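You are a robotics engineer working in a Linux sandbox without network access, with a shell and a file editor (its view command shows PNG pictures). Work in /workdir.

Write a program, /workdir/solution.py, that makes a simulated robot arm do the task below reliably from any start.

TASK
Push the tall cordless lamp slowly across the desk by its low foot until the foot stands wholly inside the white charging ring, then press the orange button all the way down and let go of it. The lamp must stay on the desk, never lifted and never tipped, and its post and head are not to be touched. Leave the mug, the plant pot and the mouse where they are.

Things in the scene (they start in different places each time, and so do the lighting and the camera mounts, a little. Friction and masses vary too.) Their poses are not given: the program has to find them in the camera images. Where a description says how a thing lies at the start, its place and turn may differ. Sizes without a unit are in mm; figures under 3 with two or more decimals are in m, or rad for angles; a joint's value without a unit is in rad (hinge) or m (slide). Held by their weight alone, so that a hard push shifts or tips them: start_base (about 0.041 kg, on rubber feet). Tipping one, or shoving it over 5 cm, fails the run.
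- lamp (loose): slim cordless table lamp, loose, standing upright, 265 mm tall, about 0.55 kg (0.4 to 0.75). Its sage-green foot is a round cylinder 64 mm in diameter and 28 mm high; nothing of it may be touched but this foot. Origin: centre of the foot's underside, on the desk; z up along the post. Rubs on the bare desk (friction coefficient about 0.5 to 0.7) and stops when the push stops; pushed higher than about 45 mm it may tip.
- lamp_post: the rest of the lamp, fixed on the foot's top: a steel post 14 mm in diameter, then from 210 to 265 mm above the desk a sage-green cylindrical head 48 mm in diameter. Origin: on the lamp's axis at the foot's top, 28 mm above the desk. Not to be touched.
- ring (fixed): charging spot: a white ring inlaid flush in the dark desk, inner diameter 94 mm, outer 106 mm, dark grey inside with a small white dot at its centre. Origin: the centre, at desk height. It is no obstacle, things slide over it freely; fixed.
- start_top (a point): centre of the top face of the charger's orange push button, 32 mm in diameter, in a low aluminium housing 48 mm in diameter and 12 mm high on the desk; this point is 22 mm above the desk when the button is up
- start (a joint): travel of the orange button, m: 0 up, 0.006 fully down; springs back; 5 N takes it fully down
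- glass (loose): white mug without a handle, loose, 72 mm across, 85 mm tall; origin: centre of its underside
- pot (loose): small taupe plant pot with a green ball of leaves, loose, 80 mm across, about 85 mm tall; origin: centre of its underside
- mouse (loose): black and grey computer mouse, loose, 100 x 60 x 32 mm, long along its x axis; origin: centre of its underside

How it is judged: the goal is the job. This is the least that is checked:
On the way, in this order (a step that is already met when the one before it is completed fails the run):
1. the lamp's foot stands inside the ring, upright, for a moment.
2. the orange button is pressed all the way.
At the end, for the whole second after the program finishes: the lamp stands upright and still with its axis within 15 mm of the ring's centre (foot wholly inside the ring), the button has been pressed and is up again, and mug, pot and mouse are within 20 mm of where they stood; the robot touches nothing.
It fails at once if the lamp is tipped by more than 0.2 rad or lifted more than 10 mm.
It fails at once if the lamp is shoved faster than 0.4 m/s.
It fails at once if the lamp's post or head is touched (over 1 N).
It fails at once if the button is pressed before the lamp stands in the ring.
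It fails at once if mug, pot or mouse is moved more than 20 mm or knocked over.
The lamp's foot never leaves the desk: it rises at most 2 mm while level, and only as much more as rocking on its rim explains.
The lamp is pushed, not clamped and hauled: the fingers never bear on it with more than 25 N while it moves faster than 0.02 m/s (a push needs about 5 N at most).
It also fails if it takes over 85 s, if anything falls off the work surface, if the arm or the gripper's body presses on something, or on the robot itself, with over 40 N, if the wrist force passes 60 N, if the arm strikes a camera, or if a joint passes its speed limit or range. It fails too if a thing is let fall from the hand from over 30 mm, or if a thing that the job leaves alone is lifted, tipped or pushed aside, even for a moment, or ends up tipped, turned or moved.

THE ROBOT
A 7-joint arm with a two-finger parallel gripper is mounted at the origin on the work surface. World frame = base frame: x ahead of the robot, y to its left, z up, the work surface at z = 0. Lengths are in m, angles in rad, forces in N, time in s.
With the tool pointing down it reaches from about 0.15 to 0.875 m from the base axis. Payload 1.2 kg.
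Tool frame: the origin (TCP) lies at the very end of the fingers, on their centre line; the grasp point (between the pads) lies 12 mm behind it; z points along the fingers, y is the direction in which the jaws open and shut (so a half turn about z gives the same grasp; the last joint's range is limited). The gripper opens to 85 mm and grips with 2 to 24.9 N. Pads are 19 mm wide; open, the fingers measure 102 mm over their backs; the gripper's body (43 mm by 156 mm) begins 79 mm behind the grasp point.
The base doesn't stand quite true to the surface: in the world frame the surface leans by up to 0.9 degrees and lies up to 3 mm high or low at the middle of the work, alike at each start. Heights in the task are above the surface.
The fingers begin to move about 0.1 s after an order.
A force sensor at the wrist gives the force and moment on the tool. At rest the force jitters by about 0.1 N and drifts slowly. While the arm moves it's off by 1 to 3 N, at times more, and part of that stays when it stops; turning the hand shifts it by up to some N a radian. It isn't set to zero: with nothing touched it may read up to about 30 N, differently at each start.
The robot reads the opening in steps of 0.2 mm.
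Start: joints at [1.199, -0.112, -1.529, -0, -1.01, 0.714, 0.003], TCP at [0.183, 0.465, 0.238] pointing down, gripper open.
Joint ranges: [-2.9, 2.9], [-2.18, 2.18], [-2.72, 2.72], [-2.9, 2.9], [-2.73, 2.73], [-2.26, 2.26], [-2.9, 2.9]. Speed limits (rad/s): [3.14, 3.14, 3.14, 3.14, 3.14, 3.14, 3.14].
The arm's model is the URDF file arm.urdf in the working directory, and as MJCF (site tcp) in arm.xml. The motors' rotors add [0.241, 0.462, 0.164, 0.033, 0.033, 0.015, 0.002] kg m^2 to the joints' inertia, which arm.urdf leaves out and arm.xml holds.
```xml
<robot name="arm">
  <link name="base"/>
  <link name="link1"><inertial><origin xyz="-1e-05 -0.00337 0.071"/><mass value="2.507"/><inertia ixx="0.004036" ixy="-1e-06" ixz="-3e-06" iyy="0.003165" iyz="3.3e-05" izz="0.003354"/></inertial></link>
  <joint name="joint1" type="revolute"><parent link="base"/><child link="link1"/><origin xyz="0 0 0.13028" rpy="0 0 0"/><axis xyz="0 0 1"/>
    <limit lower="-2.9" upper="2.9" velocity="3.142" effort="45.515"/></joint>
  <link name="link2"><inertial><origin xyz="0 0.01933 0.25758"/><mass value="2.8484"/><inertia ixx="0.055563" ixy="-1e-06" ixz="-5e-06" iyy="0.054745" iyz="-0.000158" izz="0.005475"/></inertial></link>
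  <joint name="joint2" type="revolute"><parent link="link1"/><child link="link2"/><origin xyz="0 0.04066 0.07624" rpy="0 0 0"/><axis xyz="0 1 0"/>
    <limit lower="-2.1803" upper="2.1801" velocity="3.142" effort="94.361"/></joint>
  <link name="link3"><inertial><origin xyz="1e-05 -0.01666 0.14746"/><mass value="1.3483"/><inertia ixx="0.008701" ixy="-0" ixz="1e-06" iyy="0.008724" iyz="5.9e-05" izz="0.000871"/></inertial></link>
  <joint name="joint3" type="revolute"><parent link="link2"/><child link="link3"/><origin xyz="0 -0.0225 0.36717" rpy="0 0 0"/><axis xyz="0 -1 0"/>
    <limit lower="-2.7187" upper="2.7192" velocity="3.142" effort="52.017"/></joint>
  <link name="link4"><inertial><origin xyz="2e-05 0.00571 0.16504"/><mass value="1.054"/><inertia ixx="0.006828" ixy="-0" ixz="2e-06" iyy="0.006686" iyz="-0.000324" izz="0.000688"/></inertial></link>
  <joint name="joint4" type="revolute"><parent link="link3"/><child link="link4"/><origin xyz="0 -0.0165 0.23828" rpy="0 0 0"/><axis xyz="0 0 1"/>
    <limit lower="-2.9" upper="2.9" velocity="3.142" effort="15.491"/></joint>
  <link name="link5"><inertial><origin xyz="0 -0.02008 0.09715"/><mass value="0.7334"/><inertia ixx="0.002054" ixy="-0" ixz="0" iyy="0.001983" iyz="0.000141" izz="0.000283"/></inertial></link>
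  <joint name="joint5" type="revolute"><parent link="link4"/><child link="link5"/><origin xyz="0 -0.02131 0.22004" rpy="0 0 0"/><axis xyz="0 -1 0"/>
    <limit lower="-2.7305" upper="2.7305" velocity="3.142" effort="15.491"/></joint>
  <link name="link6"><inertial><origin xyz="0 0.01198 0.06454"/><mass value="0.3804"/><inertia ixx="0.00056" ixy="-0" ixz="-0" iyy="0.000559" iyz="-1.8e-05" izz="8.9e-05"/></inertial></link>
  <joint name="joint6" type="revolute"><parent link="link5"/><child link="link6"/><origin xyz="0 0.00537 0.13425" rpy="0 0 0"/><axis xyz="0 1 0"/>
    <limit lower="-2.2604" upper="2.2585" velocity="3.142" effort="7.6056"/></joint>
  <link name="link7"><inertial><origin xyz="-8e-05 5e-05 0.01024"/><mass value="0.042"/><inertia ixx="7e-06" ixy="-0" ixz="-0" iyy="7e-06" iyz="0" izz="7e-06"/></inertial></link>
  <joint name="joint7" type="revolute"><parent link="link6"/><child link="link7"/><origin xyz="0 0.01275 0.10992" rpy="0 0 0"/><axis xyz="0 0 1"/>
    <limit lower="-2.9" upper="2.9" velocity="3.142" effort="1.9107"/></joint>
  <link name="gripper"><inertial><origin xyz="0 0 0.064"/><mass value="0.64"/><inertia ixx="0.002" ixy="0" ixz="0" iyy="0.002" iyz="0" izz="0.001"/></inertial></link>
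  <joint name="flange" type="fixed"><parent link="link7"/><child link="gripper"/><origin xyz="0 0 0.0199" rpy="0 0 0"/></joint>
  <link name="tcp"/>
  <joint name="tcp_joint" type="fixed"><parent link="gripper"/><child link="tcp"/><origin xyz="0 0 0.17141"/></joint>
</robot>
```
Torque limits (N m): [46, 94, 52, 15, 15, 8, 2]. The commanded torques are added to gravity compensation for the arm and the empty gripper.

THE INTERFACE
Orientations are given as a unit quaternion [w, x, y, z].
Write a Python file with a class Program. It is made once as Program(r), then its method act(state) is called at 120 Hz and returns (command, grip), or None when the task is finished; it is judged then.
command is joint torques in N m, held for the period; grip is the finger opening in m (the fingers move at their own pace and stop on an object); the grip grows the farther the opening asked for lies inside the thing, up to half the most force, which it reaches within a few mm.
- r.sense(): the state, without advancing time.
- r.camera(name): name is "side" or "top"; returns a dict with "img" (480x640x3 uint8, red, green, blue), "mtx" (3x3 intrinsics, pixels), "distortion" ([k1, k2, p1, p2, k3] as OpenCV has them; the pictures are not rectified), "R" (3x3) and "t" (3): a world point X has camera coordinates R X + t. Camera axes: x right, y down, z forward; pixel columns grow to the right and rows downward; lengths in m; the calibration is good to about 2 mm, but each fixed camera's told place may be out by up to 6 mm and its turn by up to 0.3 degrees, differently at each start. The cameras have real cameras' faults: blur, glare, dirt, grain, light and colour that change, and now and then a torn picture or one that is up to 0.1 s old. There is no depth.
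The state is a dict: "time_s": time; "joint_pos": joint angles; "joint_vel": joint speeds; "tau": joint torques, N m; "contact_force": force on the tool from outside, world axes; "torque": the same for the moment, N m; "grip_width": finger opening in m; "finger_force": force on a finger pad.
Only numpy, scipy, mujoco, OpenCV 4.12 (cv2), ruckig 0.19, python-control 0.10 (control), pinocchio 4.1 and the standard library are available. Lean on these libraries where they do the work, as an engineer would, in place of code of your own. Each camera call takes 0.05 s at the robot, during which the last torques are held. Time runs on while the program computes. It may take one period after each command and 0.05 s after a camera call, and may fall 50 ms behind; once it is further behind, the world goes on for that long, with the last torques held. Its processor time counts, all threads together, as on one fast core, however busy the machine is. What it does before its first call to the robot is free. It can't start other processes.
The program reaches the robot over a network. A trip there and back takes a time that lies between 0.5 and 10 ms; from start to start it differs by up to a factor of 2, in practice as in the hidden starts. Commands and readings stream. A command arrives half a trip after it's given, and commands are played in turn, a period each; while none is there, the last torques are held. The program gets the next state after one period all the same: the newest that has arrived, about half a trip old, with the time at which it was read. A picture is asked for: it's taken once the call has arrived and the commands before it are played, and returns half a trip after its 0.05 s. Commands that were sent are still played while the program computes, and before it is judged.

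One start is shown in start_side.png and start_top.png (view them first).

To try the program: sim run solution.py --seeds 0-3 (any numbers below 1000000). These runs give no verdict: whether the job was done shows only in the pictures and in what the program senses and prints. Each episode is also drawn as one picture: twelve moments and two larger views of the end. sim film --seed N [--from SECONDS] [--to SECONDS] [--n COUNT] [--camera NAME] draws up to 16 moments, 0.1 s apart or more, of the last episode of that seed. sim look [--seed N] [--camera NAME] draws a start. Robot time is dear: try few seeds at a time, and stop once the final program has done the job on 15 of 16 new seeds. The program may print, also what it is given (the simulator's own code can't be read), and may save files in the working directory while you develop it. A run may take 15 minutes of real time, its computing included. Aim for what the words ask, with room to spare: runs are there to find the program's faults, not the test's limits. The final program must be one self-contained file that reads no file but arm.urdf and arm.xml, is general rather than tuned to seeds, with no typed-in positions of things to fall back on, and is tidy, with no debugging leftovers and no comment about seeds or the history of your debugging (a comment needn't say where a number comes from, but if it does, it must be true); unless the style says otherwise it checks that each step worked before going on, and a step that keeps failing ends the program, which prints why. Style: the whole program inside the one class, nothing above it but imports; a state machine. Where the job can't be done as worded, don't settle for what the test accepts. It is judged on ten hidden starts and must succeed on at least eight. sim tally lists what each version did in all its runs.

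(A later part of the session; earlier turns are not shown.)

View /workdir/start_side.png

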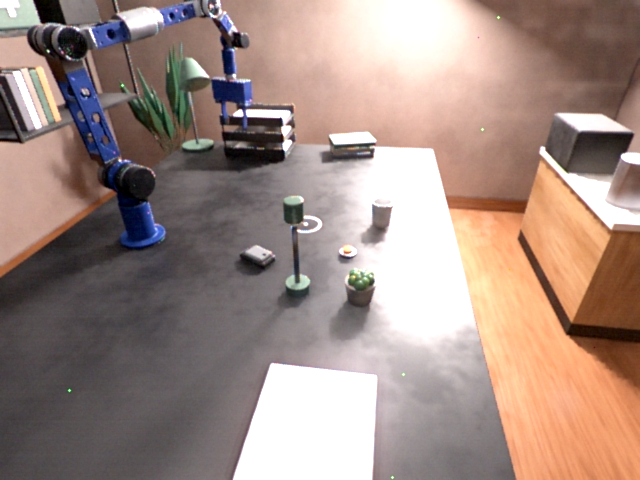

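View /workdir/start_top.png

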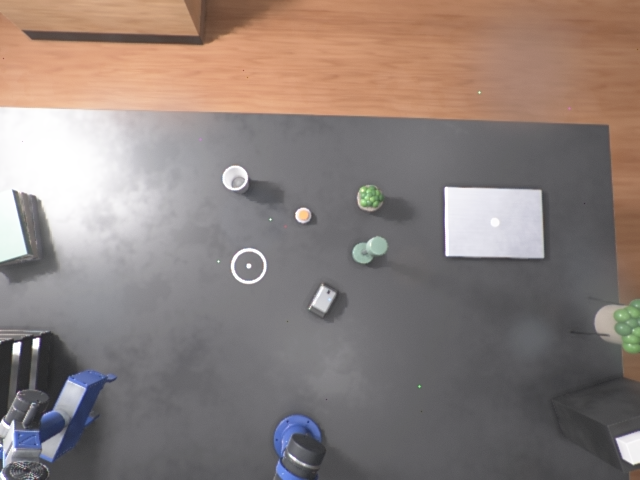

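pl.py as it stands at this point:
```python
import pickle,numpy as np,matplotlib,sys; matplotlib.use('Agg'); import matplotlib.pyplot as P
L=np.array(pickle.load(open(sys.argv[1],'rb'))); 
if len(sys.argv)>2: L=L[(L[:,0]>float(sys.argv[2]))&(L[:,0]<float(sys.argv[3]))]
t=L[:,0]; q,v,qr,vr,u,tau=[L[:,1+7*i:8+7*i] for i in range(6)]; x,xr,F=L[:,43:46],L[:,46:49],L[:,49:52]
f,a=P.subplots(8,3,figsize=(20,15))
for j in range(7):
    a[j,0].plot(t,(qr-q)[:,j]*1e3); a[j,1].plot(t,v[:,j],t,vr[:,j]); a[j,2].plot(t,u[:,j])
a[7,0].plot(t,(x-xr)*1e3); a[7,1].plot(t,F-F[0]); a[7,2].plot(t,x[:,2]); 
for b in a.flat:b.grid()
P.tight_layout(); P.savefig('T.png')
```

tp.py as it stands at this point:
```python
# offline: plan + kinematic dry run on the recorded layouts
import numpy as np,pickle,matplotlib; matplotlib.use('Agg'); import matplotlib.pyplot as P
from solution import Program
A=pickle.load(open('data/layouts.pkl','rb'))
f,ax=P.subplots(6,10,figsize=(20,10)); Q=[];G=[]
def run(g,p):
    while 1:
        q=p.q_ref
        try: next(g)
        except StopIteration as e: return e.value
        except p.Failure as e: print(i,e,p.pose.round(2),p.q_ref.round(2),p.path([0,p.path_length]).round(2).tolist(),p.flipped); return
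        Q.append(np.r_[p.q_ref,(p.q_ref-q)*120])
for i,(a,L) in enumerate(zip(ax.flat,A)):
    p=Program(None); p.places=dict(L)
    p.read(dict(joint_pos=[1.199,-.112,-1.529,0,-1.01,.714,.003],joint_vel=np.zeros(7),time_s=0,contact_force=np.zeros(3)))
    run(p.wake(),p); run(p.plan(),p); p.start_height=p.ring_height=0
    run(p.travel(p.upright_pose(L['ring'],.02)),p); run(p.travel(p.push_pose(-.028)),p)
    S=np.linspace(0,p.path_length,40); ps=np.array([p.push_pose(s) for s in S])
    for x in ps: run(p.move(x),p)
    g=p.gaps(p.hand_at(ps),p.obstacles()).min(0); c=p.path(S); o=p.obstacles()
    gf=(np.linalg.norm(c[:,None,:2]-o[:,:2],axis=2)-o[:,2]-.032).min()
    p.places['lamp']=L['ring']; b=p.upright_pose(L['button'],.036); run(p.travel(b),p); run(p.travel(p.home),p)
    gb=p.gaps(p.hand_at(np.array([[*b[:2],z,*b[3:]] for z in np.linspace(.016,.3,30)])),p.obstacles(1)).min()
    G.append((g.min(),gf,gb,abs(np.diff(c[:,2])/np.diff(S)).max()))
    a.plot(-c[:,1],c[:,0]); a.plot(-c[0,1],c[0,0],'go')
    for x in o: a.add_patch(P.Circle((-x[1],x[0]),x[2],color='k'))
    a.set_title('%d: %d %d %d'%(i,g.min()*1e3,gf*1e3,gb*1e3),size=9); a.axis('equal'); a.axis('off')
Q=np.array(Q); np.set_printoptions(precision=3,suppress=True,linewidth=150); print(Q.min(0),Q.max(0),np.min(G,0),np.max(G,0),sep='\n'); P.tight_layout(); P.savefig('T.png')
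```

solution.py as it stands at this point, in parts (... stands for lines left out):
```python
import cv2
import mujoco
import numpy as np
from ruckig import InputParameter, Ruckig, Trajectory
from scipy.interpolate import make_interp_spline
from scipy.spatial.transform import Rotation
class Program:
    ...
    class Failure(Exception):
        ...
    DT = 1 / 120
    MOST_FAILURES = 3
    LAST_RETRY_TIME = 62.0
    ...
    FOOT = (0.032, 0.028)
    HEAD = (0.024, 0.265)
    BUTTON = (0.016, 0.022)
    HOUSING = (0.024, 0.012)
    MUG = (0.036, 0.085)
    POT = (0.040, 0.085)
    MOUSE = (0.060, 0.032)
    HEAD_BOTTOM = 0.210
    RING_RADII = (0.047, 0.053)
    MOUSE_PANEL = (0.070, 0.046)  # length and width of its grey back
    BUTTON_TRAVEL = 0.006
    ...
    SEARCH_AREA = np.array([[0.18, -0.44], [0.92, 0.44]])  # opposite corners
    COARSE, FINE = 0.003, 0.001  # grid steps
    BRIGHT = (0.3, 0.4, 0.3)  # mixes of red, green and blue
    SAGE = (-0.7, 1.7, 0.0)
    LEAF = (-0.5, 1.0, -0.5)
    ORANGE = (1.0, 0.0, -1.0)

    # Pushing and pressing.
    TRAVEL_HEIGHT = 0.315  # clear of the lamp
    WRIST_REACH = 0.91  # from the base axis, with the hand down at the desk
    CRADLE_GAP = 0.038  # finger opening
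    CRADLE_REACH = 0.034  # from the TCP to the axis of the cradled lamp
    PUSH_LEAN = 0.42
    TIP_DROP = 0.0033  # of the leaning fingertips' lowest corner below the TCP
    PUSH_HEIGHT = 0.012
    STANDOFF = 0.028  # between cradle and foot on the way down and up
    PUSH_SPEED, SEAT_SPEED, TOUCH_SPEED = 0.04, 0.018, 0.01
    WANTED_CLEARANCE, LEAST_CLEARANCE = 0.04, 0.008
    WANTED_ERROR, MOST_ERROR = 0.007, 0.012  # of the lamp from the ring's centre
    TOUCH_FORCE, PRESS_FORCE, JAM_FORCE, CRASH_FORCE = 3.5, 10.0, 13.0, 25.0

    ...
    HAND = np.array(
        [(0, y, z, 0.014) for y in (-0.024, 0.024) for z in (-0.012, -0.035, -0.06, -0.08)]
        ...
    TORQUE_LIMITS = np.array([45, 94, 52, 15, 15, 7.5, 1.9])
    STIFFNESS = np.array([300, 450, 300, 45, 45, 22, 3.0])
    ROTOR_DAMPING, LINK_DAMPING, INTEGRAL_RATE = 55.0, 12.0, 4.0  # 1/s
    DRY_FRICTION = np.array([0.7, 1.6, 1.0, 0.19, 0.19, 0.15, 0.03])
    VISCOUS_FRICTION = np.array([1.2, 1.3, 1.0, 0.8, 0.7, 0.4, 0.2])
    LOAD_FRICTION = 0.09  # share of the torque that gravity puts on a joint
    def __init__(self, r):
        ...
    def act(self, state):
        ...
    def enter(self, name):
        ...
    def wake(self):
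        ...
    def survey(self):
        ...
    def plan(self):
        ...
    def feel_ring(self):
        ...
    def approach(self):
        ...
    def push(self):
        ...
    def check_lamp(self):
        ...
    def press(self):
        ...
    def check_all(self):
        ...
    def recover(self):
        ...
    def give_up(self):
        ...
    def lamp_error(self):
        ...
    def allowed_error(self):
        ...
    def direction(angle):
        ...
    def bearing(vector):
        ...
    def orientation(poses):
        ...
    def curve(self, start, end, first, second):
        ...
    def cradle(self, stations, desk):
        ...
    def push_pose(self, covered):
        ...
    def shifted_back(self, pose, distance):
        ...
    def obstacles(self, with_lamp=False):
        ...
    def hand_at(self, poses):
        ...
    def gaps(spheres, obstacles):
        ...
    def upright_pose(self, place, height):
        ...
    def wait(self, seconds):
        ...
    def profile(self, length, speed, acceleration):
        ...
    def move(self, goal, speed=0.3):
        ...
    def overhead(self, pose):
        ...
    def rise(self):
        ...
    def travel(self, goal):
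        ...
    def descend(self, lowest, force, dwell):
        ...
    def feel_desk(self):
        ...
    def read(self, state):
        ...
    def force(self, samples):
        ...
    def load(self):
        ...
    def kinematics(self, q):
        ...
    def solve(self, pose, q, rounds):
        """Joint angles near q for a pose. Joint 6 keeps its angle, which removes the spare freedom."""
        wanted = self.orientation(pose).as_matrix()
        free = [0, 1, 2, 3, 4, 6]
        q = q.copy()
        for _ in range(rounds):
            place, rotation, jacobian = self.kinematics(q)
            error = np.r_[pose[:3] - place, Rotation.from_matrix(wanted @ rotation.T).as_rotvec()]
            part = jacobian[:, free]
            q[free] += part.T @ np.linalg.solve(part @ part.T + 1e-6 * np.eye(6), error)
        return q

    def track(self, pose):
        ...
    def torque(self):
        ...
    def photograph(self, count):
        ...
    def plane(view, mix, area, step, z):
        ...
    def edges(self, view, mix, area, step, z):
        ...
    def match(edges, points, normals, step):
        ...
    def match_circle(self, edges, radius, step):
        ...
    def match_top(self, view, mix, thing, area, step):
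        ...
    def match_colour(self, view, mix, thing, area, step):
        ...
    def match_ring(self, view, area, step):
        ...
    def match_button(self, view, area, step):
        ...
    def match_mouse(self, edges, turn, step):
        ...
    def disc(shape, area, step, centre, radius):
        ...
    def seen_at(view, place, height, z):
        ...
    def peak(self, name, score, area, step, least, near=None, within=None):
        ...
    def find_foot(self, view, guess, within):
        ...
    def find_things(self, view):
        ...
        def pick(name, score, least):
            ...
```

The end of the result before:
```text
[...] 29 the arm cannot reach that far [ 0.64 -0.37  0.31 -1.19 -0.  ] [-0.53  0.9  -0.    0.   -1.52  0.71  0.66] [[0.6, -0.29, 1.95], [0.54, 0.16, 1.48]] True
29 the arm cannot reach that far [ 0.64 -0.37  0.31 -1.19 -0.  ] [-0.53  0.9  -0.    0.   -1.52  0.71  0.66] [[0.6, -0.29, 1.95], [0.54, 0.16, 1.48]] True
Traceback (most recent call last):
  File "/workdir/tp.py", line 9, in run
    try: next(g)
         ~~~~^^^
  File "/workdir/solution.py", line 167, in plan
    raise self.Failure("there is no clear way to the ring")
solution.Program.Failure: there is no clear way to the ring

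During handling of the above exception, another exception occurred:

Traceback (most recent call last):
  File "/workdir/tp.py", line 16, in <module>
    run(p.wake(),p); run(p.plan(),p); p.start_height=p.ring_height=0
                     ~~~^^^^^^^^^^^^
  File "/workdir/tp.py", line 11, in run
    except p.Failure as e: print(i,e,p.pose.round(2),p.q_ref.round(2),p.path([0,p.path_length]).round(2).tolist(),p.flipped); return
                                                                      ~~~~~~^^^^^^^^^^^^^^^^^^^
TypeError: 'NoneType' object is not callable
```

```bash
cd /workdir; python - <<'E'
s=open('solution.py').read()
s=s.replace('''        """Joint angles near q for a pose. Joint 6 keeps its angle, which removes the spare freedom."""
        wanted = self.orientation(pose).as_matrix()
        free = [0, 1, 2, 3, 4, 6]
        q = q.copy()
''','''        """Joint angles near q for a pose. The spare freedom makes joint 5 straighten with the elbow."""
        wanted = self.orientation(pose).as_matrix()
        coupling = np.delete(np.eye(7), 4, axis=1)
        coupling[4, 2] = 2 / 3
''').replace('''            part = jacobian[:, free]
            q[free] += part.T @''','''            part = jacobian @ coupling
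            q = q + coupling @ part.T @''')
open('solution.py','w').write(s)
t=open('tp.py').read()
t=t.replace("print(i,e,p.pose.round(2),p.q_ref.round(2),p.path([0,p.path_length]).round(2).tolist(),p.flipped); return","print(i,e,p.pose.round(2),p.q_ref.round(2),L); raise")
t=t.replace("        Q.append(np.r_[p.q_ref,(p.q_ref-q)*120])","""        p.kinematics(p.q_ref); X=p.data.xpos; pts=np.vstack([np.linspace(X[4],X[5],6),np.linspace(X[5],X[6],5)]); lam=np.array([[*p.places['lamp'],*p.HEAD]])
        Q.append(np.r_[p.q_ref,(p.q_ref-q)*120,p.gaps(np.c_[pts,np.full(11,.055)][None],lam).min(),p.gaps(p.hand_at(p.pose[None]),lam).min()])""")
t=t.replace("    for x in ps: run(p.move(x),p)","    for x,s in zip(ps[::4],S[::4]): run(p.move(x),p) if s==0 else 0; p.places['lamp']=p.path(s)[:2]; p.q_ref=p.solve(x,p.q_ref,9); p.pose=x; run(p.wait(.01),p)\n    p.pose=p.push_pose(p.path_length-.028); p.q_ref=p.solve(p.pose,p.q_ref,9)")
t=t.replace("    run(p.wake(),p); run(p.plan(),p);","    p.LEAST_CLEARANCE=-1; run(p.wake(),p); run(p.plan(),p);")
open('tp.py','w').write(t)
E
python tp.py
```

```text
[-0.88  -0.474 -1.962 -0.453 -1.299 -0.242 -2.424 -0.836 -0.562 -0.593 -0.405 -0.395 -0.748 -1.275  0.046  0.008]
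[ 1.199  0.964 -0.637  0.448 -0.415  1.448  2.453  0.689  0.733  0.739  0.434  0.493  0.981  1.807  0.758  0.798]
[0.003 0.019 0.037 0.   ]
[0.079 0.097 0.151 7.889]
```

View /workdir/T.png

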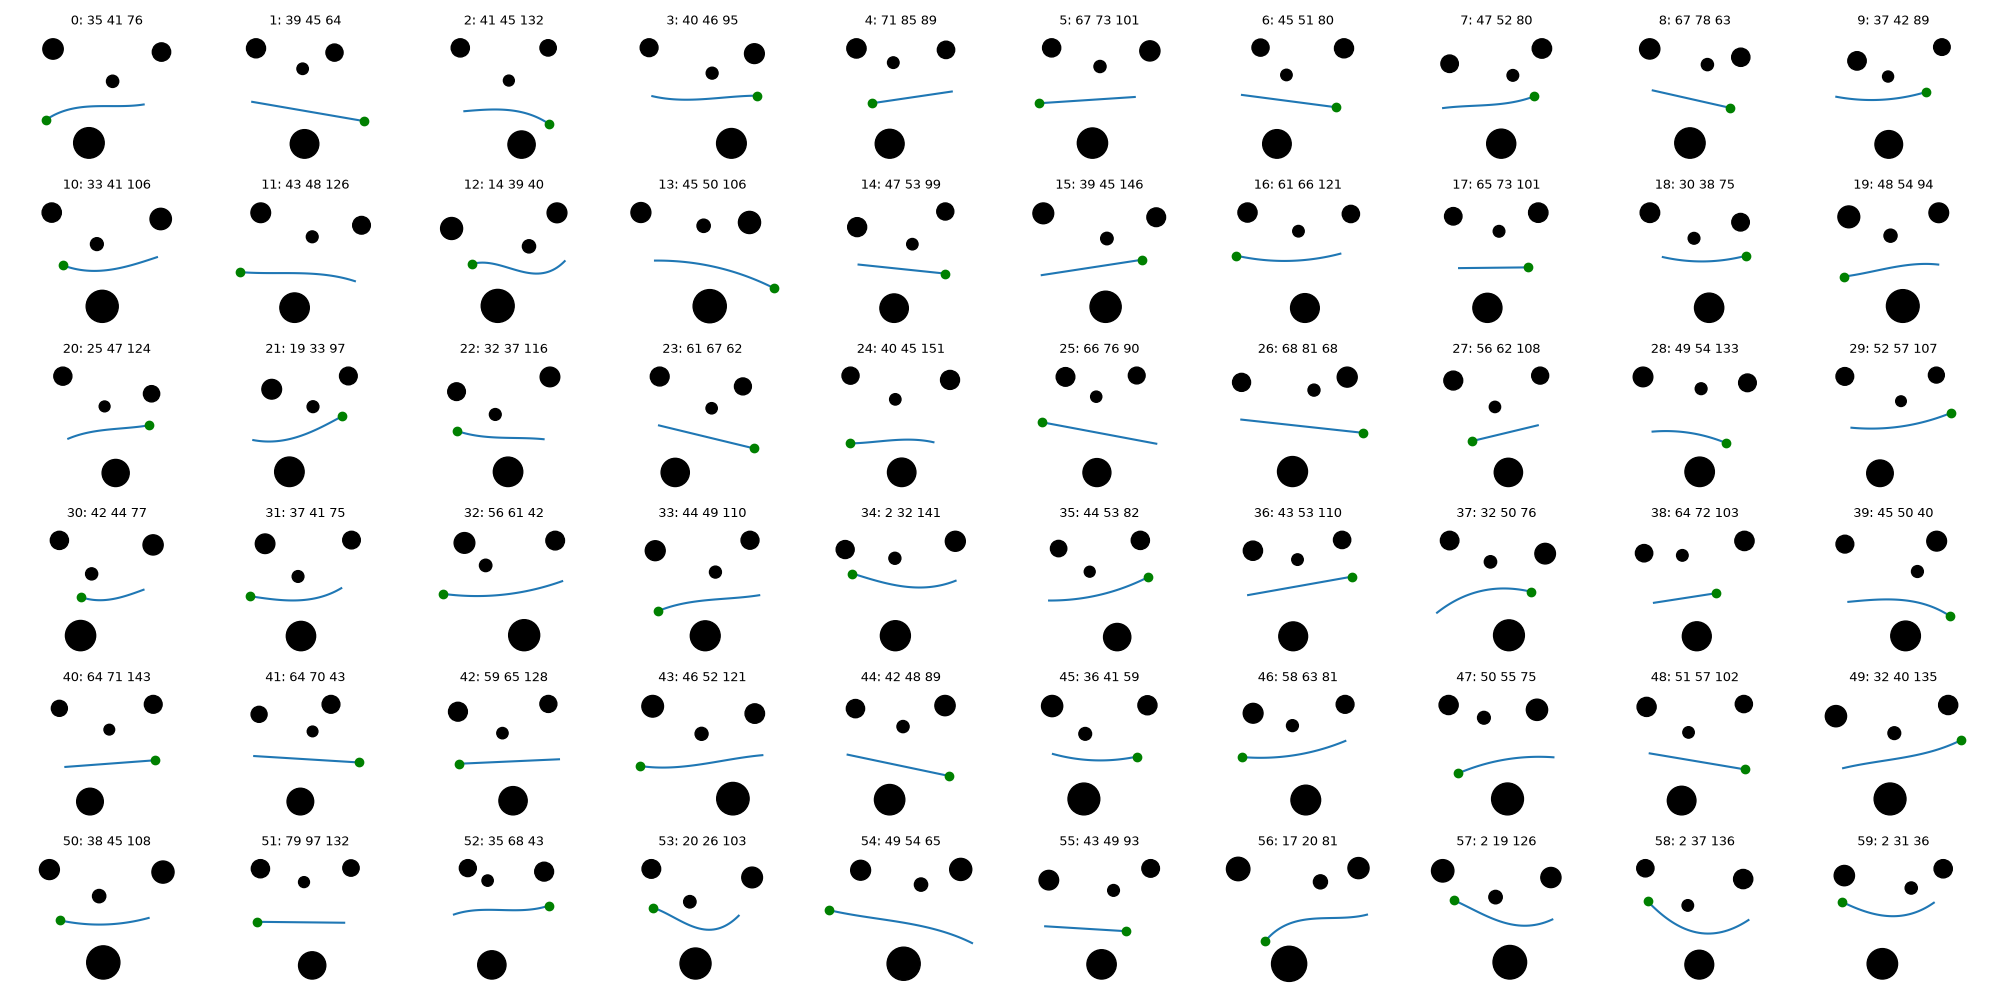

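```bash
cd /workdir; sed -i 's/PUSH_LEAN = 0.42/PUSH_LEAN = 0.30/; s/TIP_DROP = 0.0033/TIP_DROP = 0.0024/; s/PUSH_HEIGHT = 0.012/PUSH_HEIGHT = 0.018/; s/CRADLE_REACH = 0.034/CRADLE_REACH = 0.035/' solution.py
sed -i 's/p.gaps(p.hand_at(p.pose\[None\]),lam).min()/p.gaps(p.hand_at(p.pose[None])[:,p.hand_at(p.pose[None])[0,:,2]>.17],lam).min()/' tp.py; echo "print((np.array(G)[np.argsort(np.array(G)[:,0])[:8]]*1e3).round())" >> tp.py; python tp.py
cat > dev.py <<'E'
import sys,pickle,time; sys.path.insert(0,'/workdir')
import numpy as np, solution
np.set_printoptions(precision=4,suppress=True,linewidth=200)
class Program(solution.Program):
    def __init__(s,r):
        s.log=[];s.views=[];s.msg=[];s.time=None; super().__init__(r)
    def enter(s,n):
        s.msg.append('%s@%.1f'%(n,s.time or 0)); super().enter(n)
    def act(s,st):
        o=super().act(st)
        if o is None:
            k='%d_%d'%tuple(s.first['lamp']*1e3) if hasattr(s,'first') else 'x'
            pickle.dump(s.log,open('data/log_%s.pkl'%k,'wb')); pickle.dump(s.views,open('data/v_%s.pkl'%k,'wb')); print(k,' '.join(s.msg)); print('offset',s.offset,'desk',s.start_height,s.ring_height)
        else: s.log.append(np.r_[st['time_s'],s.q,s.v,s.q_ref,s.v_ref,o[0],st['tau'],s.tcp,s.pose[:3],st['contact_force'],st['grip_width'],st['finger_force'],list(s.states).index(s.state)])
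        return o
    def photograph(s,n):
        v=yield from super().photograph(n); s.views.append(dict(v,img=v['img'].clip(0,255).astype('u1'))); return v
    def find_things(s,v):
        f=yield from super().find_things(v)
        if not hasattr(s,'first'): s.first=dict(f); print(*['%s %s'%x for x in f.items()])
        return f
    def find_foot(s,v,g,w):
        f=yield from super().find_foot(v,g,w); s.msg.append('[%+.1f %+.1f]'%tuple((f-g)*1e3)); return f
    def descend(s,*a):
        h,f=yield from super().descend(*a)
        if s.state=='press': print('press: low %.4f stroke %.4f fmax %.1f'%(h.min(),h[np.nonzero(f<1.2)[0][-1]]-h.min(),f.max()))
        return h,f
E
sim run dev.py --seeds 2-3
```

```text
[-0.793 -0.474 -1.92  -0.315 -1.271 -0.091 -2.364 -0.836 -0.562 -0.593 -0.282 -0.395 -0.708 -1.271  0.043  0.035]
[ 1.199  0.867 -0.635  0.314 -0.414  1.449  2.364  0.689  0.733  0.739  0.281  0.493  0.87   1.808  0.758  0.798]
[0.009 0.013 0.037 0.   ]
[0.088 0.097 0.151 7.889]
[[   9.   13.  126. 6575.]
 [  14.   31.   37. 3845.]
 [  14.   32.  142. 4589.]
 [  14.   37.  137. 4191.]
 [  18.   20.   82. 5300.]
 [  22.   32.  104. 5629.]
 [  24.   40.   40. 7889.]
 [  25.   30.   98. 1277.]]
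seed 2: ran (57.46 s)
  peaks (forces smoothed over 0.04 s; joint_speed as a share of its limit): {'wrist_N': 10.61, 'joint_speed': 0.25}
  printed:
    ring [0.567 0.215] button [0.706 0.003] lamp [ 0.486 -0.255] pot [0.792 0.199] mug [ 0.774 -0.131] mouse [ 0.39  -0.005]
    press: low 0.0183 stroke 0.0062 fmax 10.8
    Done: button pressed, lamp 2 mm from the ring's centre.
    486_-255 wake@0.0 survey@0.9 [+0.0 -1.0] plan@1.8 feel_ring@2.0 approach@9.4 push@19.8 [+6.0 +1.0] [+2.0 +0.0] check_lamp@39.0 [-2.0 -1.0] press@40.9 check_all@50.7 [-2.0 -1.0]
    offset [-0.008 -0.001] desk 0.0014848526451614187 0.003983180168393136
seed 3: ran (54.46 s, 0.1 s of it while the program computed)
  peaks (forces smoothed over 0.04 s; joint_speed as a share of its limit): {'wrist_N': 10.88, 'joint_speed': 0.29}
  printed:
    ring [0.51  0.181] button [ 0.645 -0.015] lamp [ 0.453 -0.193] pot [0.789 0.199] mug [ 0.789 -0.188] mouse [ 0.363 -0.071]
    press: low 0.0185 stroke 0.0062 fmax 11.0
    Done: button pressed, lamp 2 mm from the ring's centre.
    453_-193 wake@0.0 survey@0.9 [+0.0 +1.0] plan@1.9 feel_ring@2.1 approach@9.4 push@19.3 [+0.0 -3.0] [+2.0 +0.0] check_lamp@36.2 [+0.0 -2.0] press@38.2 check_all@47.9 [+0.0 -2.0]
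    offset [-0.002  0.003] desk 0.0021347358873108203 0.004044670471045786
seed 2 drawn, picture: /workdir/pics/film_16_2.png
seed 3 drawn, picture: /workdir/pics/film_16_3.png
2 run
```

```bash
cd /workdir; python pl.py data/log_453_-193.pkl
```

View /workdir/T.png

View /workdir/pics/film_16_3.png

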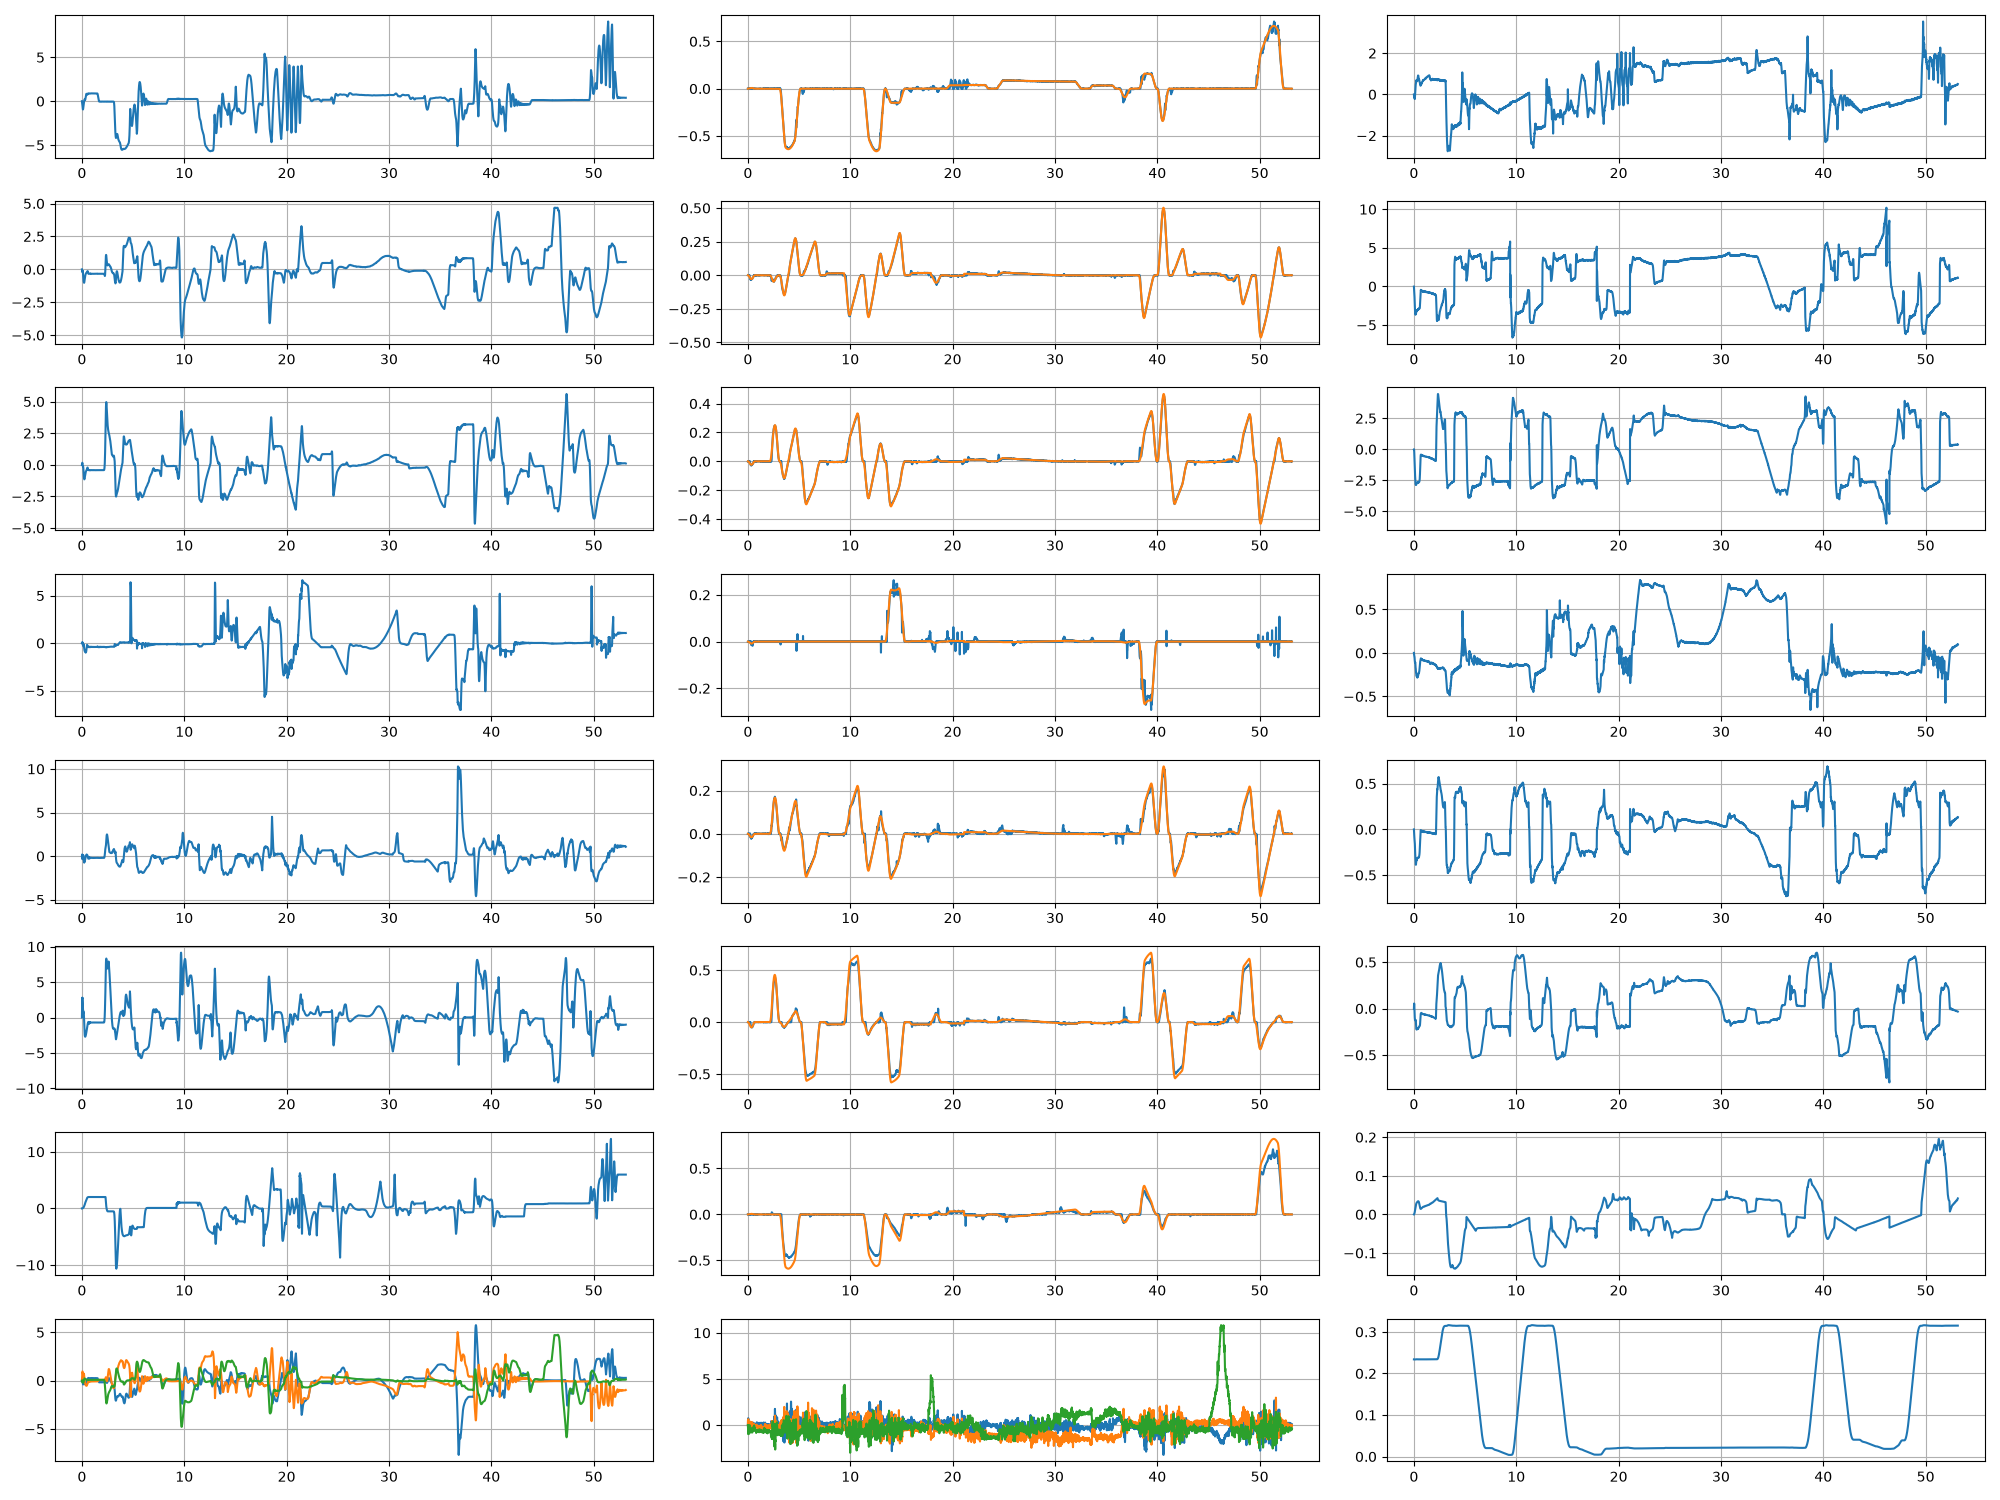

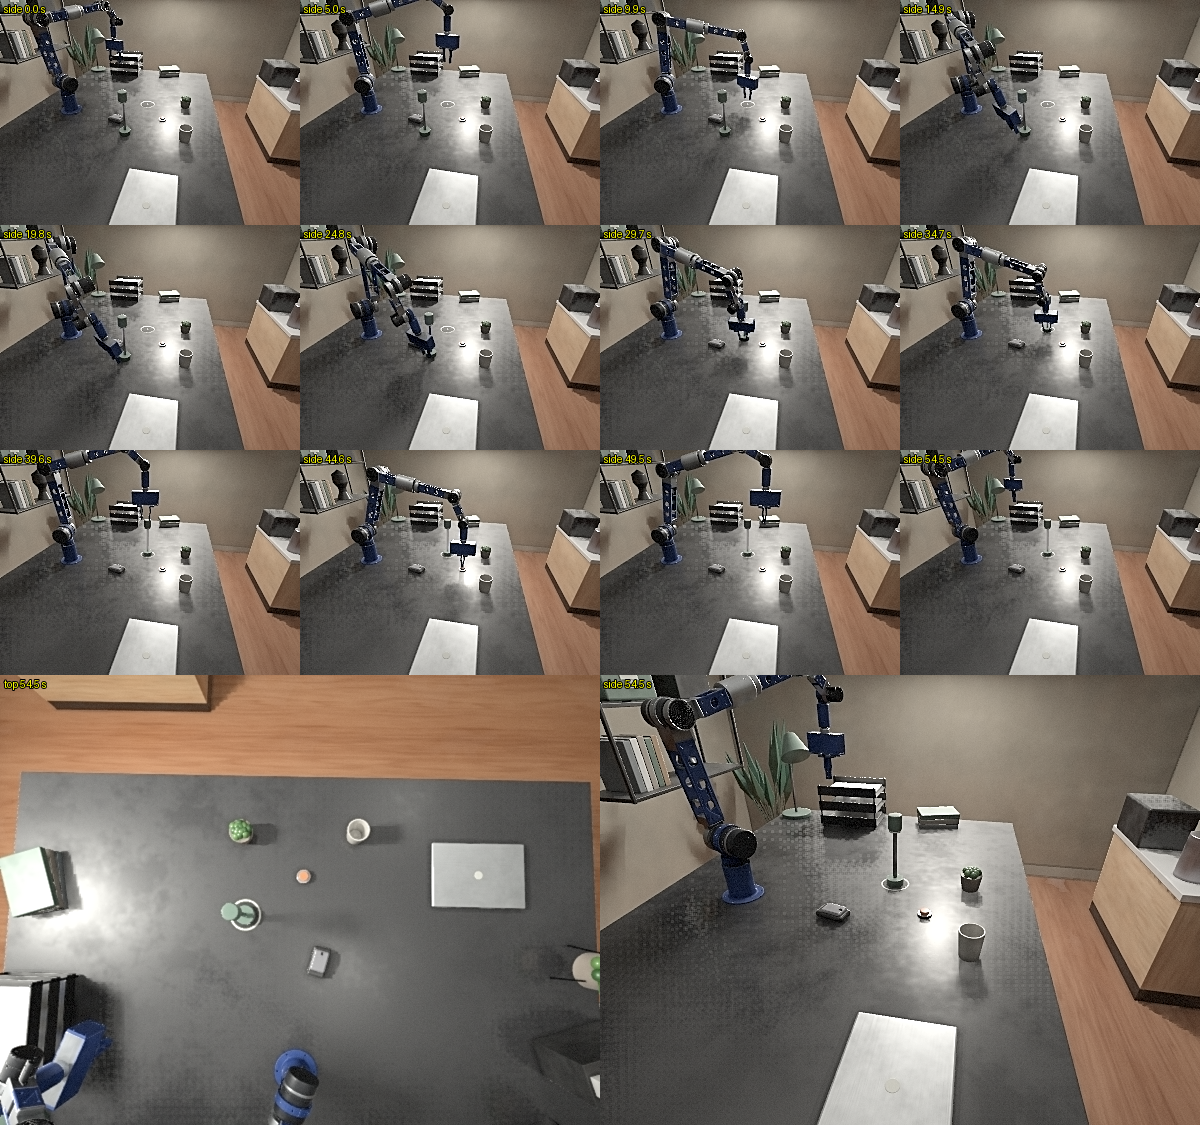

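```bash
cd /workdir; cat > pl2.py <<'E'
import pickle,numpy as np,matplotlib,sys; matplotlib.use('Agg'); import matplotlib.pyplot as P
from scipy.ndimage import uniform_filter1d as U
fs=sys.argv[1:]; f,a=P.subplots(len(fs),4,figsize=(20,min(4*len(fs),18)),squeeze=False)
for r,fn in zip(a,fs):
    L=np.array(pickle.load(open(fn,'rb'))); t=L[:,0]; x,xr,F=L[:,43:46],L[:,46:49],U(L[:,49:52]-L[100,49:52],6,axis=0); s=L[:,-1]
    m=(s==5)|(s==6); r[0].plot(t[m],(x-xr)[m]*1e3); r[0].set_title(fn); r[1].plot(t[m],F[m])
    m=(s==7)&(x[:,2]<.036); r[2].plot(x[m,2]*1e3,F[m]); r[3].plot(t[m],(x-xr)[m]*1e3)
for b in a.flat:b.grid()
P.tight_layout(); P.savefig('T.png')
E
python pl2.py data/log_*
```

View /workdir/T.png

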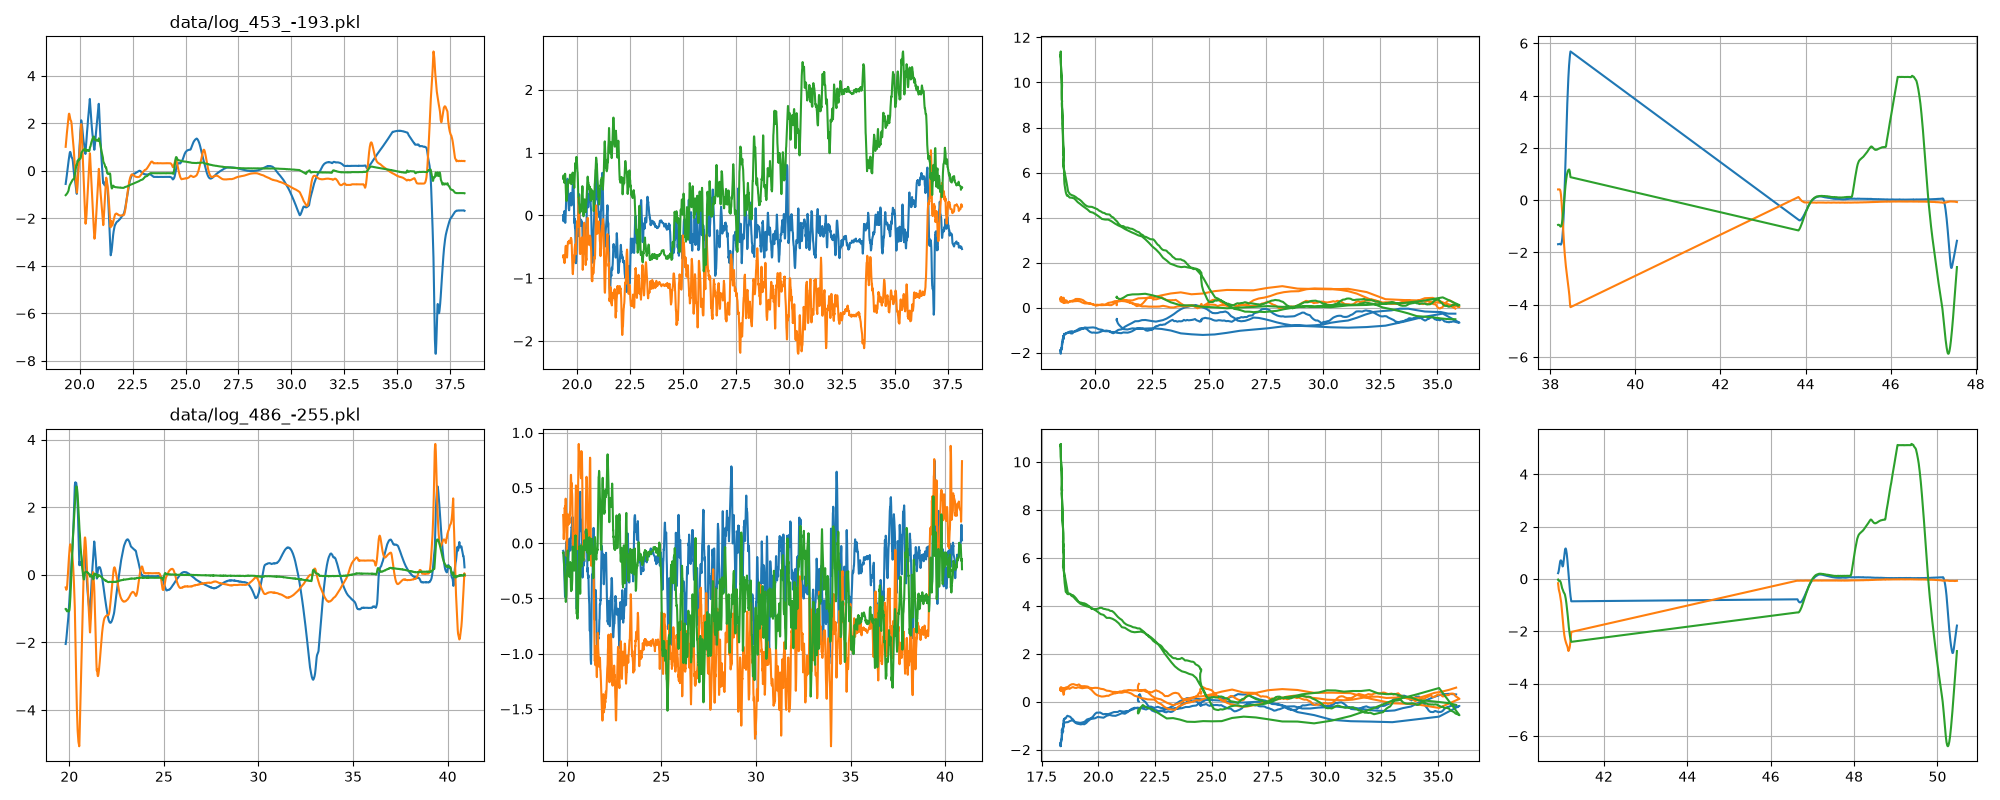

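```bash
cd /workdir; cat > tilt.py <<'E'
import pickle,numpy as np,cv2,sys
from solution import Program
p=Program(None); op=p.peak; got={}
def peak(n,sc,area,step,*a):
    r=op(n,sc,area,step,*a); got[n]=r; got[n+'s']=sc[tuple(np.round((r-area[0])/step).astype(int))]; return r
p.peak=peak
def run(g):
    while 1:
        try: next(g)
        except StopIteration as e: return e.value
rows=[]
for fn in sys.argv[1:]:
    V=pickle.load(open(fn,'rb')); row=[]; out=[]
    for v in V:
        v['img']=v['img'].astype('f4'); area,step=p.SEARCH_AREA,.003
        sc=cv2.dilate(p.match_top(v,p.SAGE,p.HEAD,area,step),np.ones((3,3),'u1'))+p.match_top(v,p.SAGE,p.FOOT,area,step)
        g=op('x',sc,area,step,0); f=run(p.find_foot(v,g,.02)); out.append('%s s%.2f'%(((got["lamp's head"]-f)*1e3).round(),got['lamps']))
        uv=v['mtx']@(v['R']@[*f,.028]+v['t']); uv=uv[:2]/uv[2]
        c=cv2.resize(cv2.getRectSubPix(v['img'].astype('u1'),(81,61),tuple(uv)),None,fx=4,fy=4,interpolation=cv2.INTER_CUBIC); cv2.circle(c,(162,122),43,(255,0,0),1); row.append(c)
    print(fn,*out); rows.append(np.hstack((row+[row[0]*0]*6)[:6]))
cv2.imwrite('T.png',np.vstack(rows)[...,::-1])
E
python tilt.py data/v_*
```

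View /workdir/T.png

```text
data/v_453_-193.pkl [2. 1.] s0.73 [1. 2.] s0.71 [-1. -1.] s0.38 [1. 1.] s0.62 [1. 1.] s0.65
data/v_486_-255.pkl [ 0. -2.] s0.75 [0. 2.] s0.69 [ 6. -1.] s0.40 [1. 0.] s0.60 [1. 0.] s0.63
```

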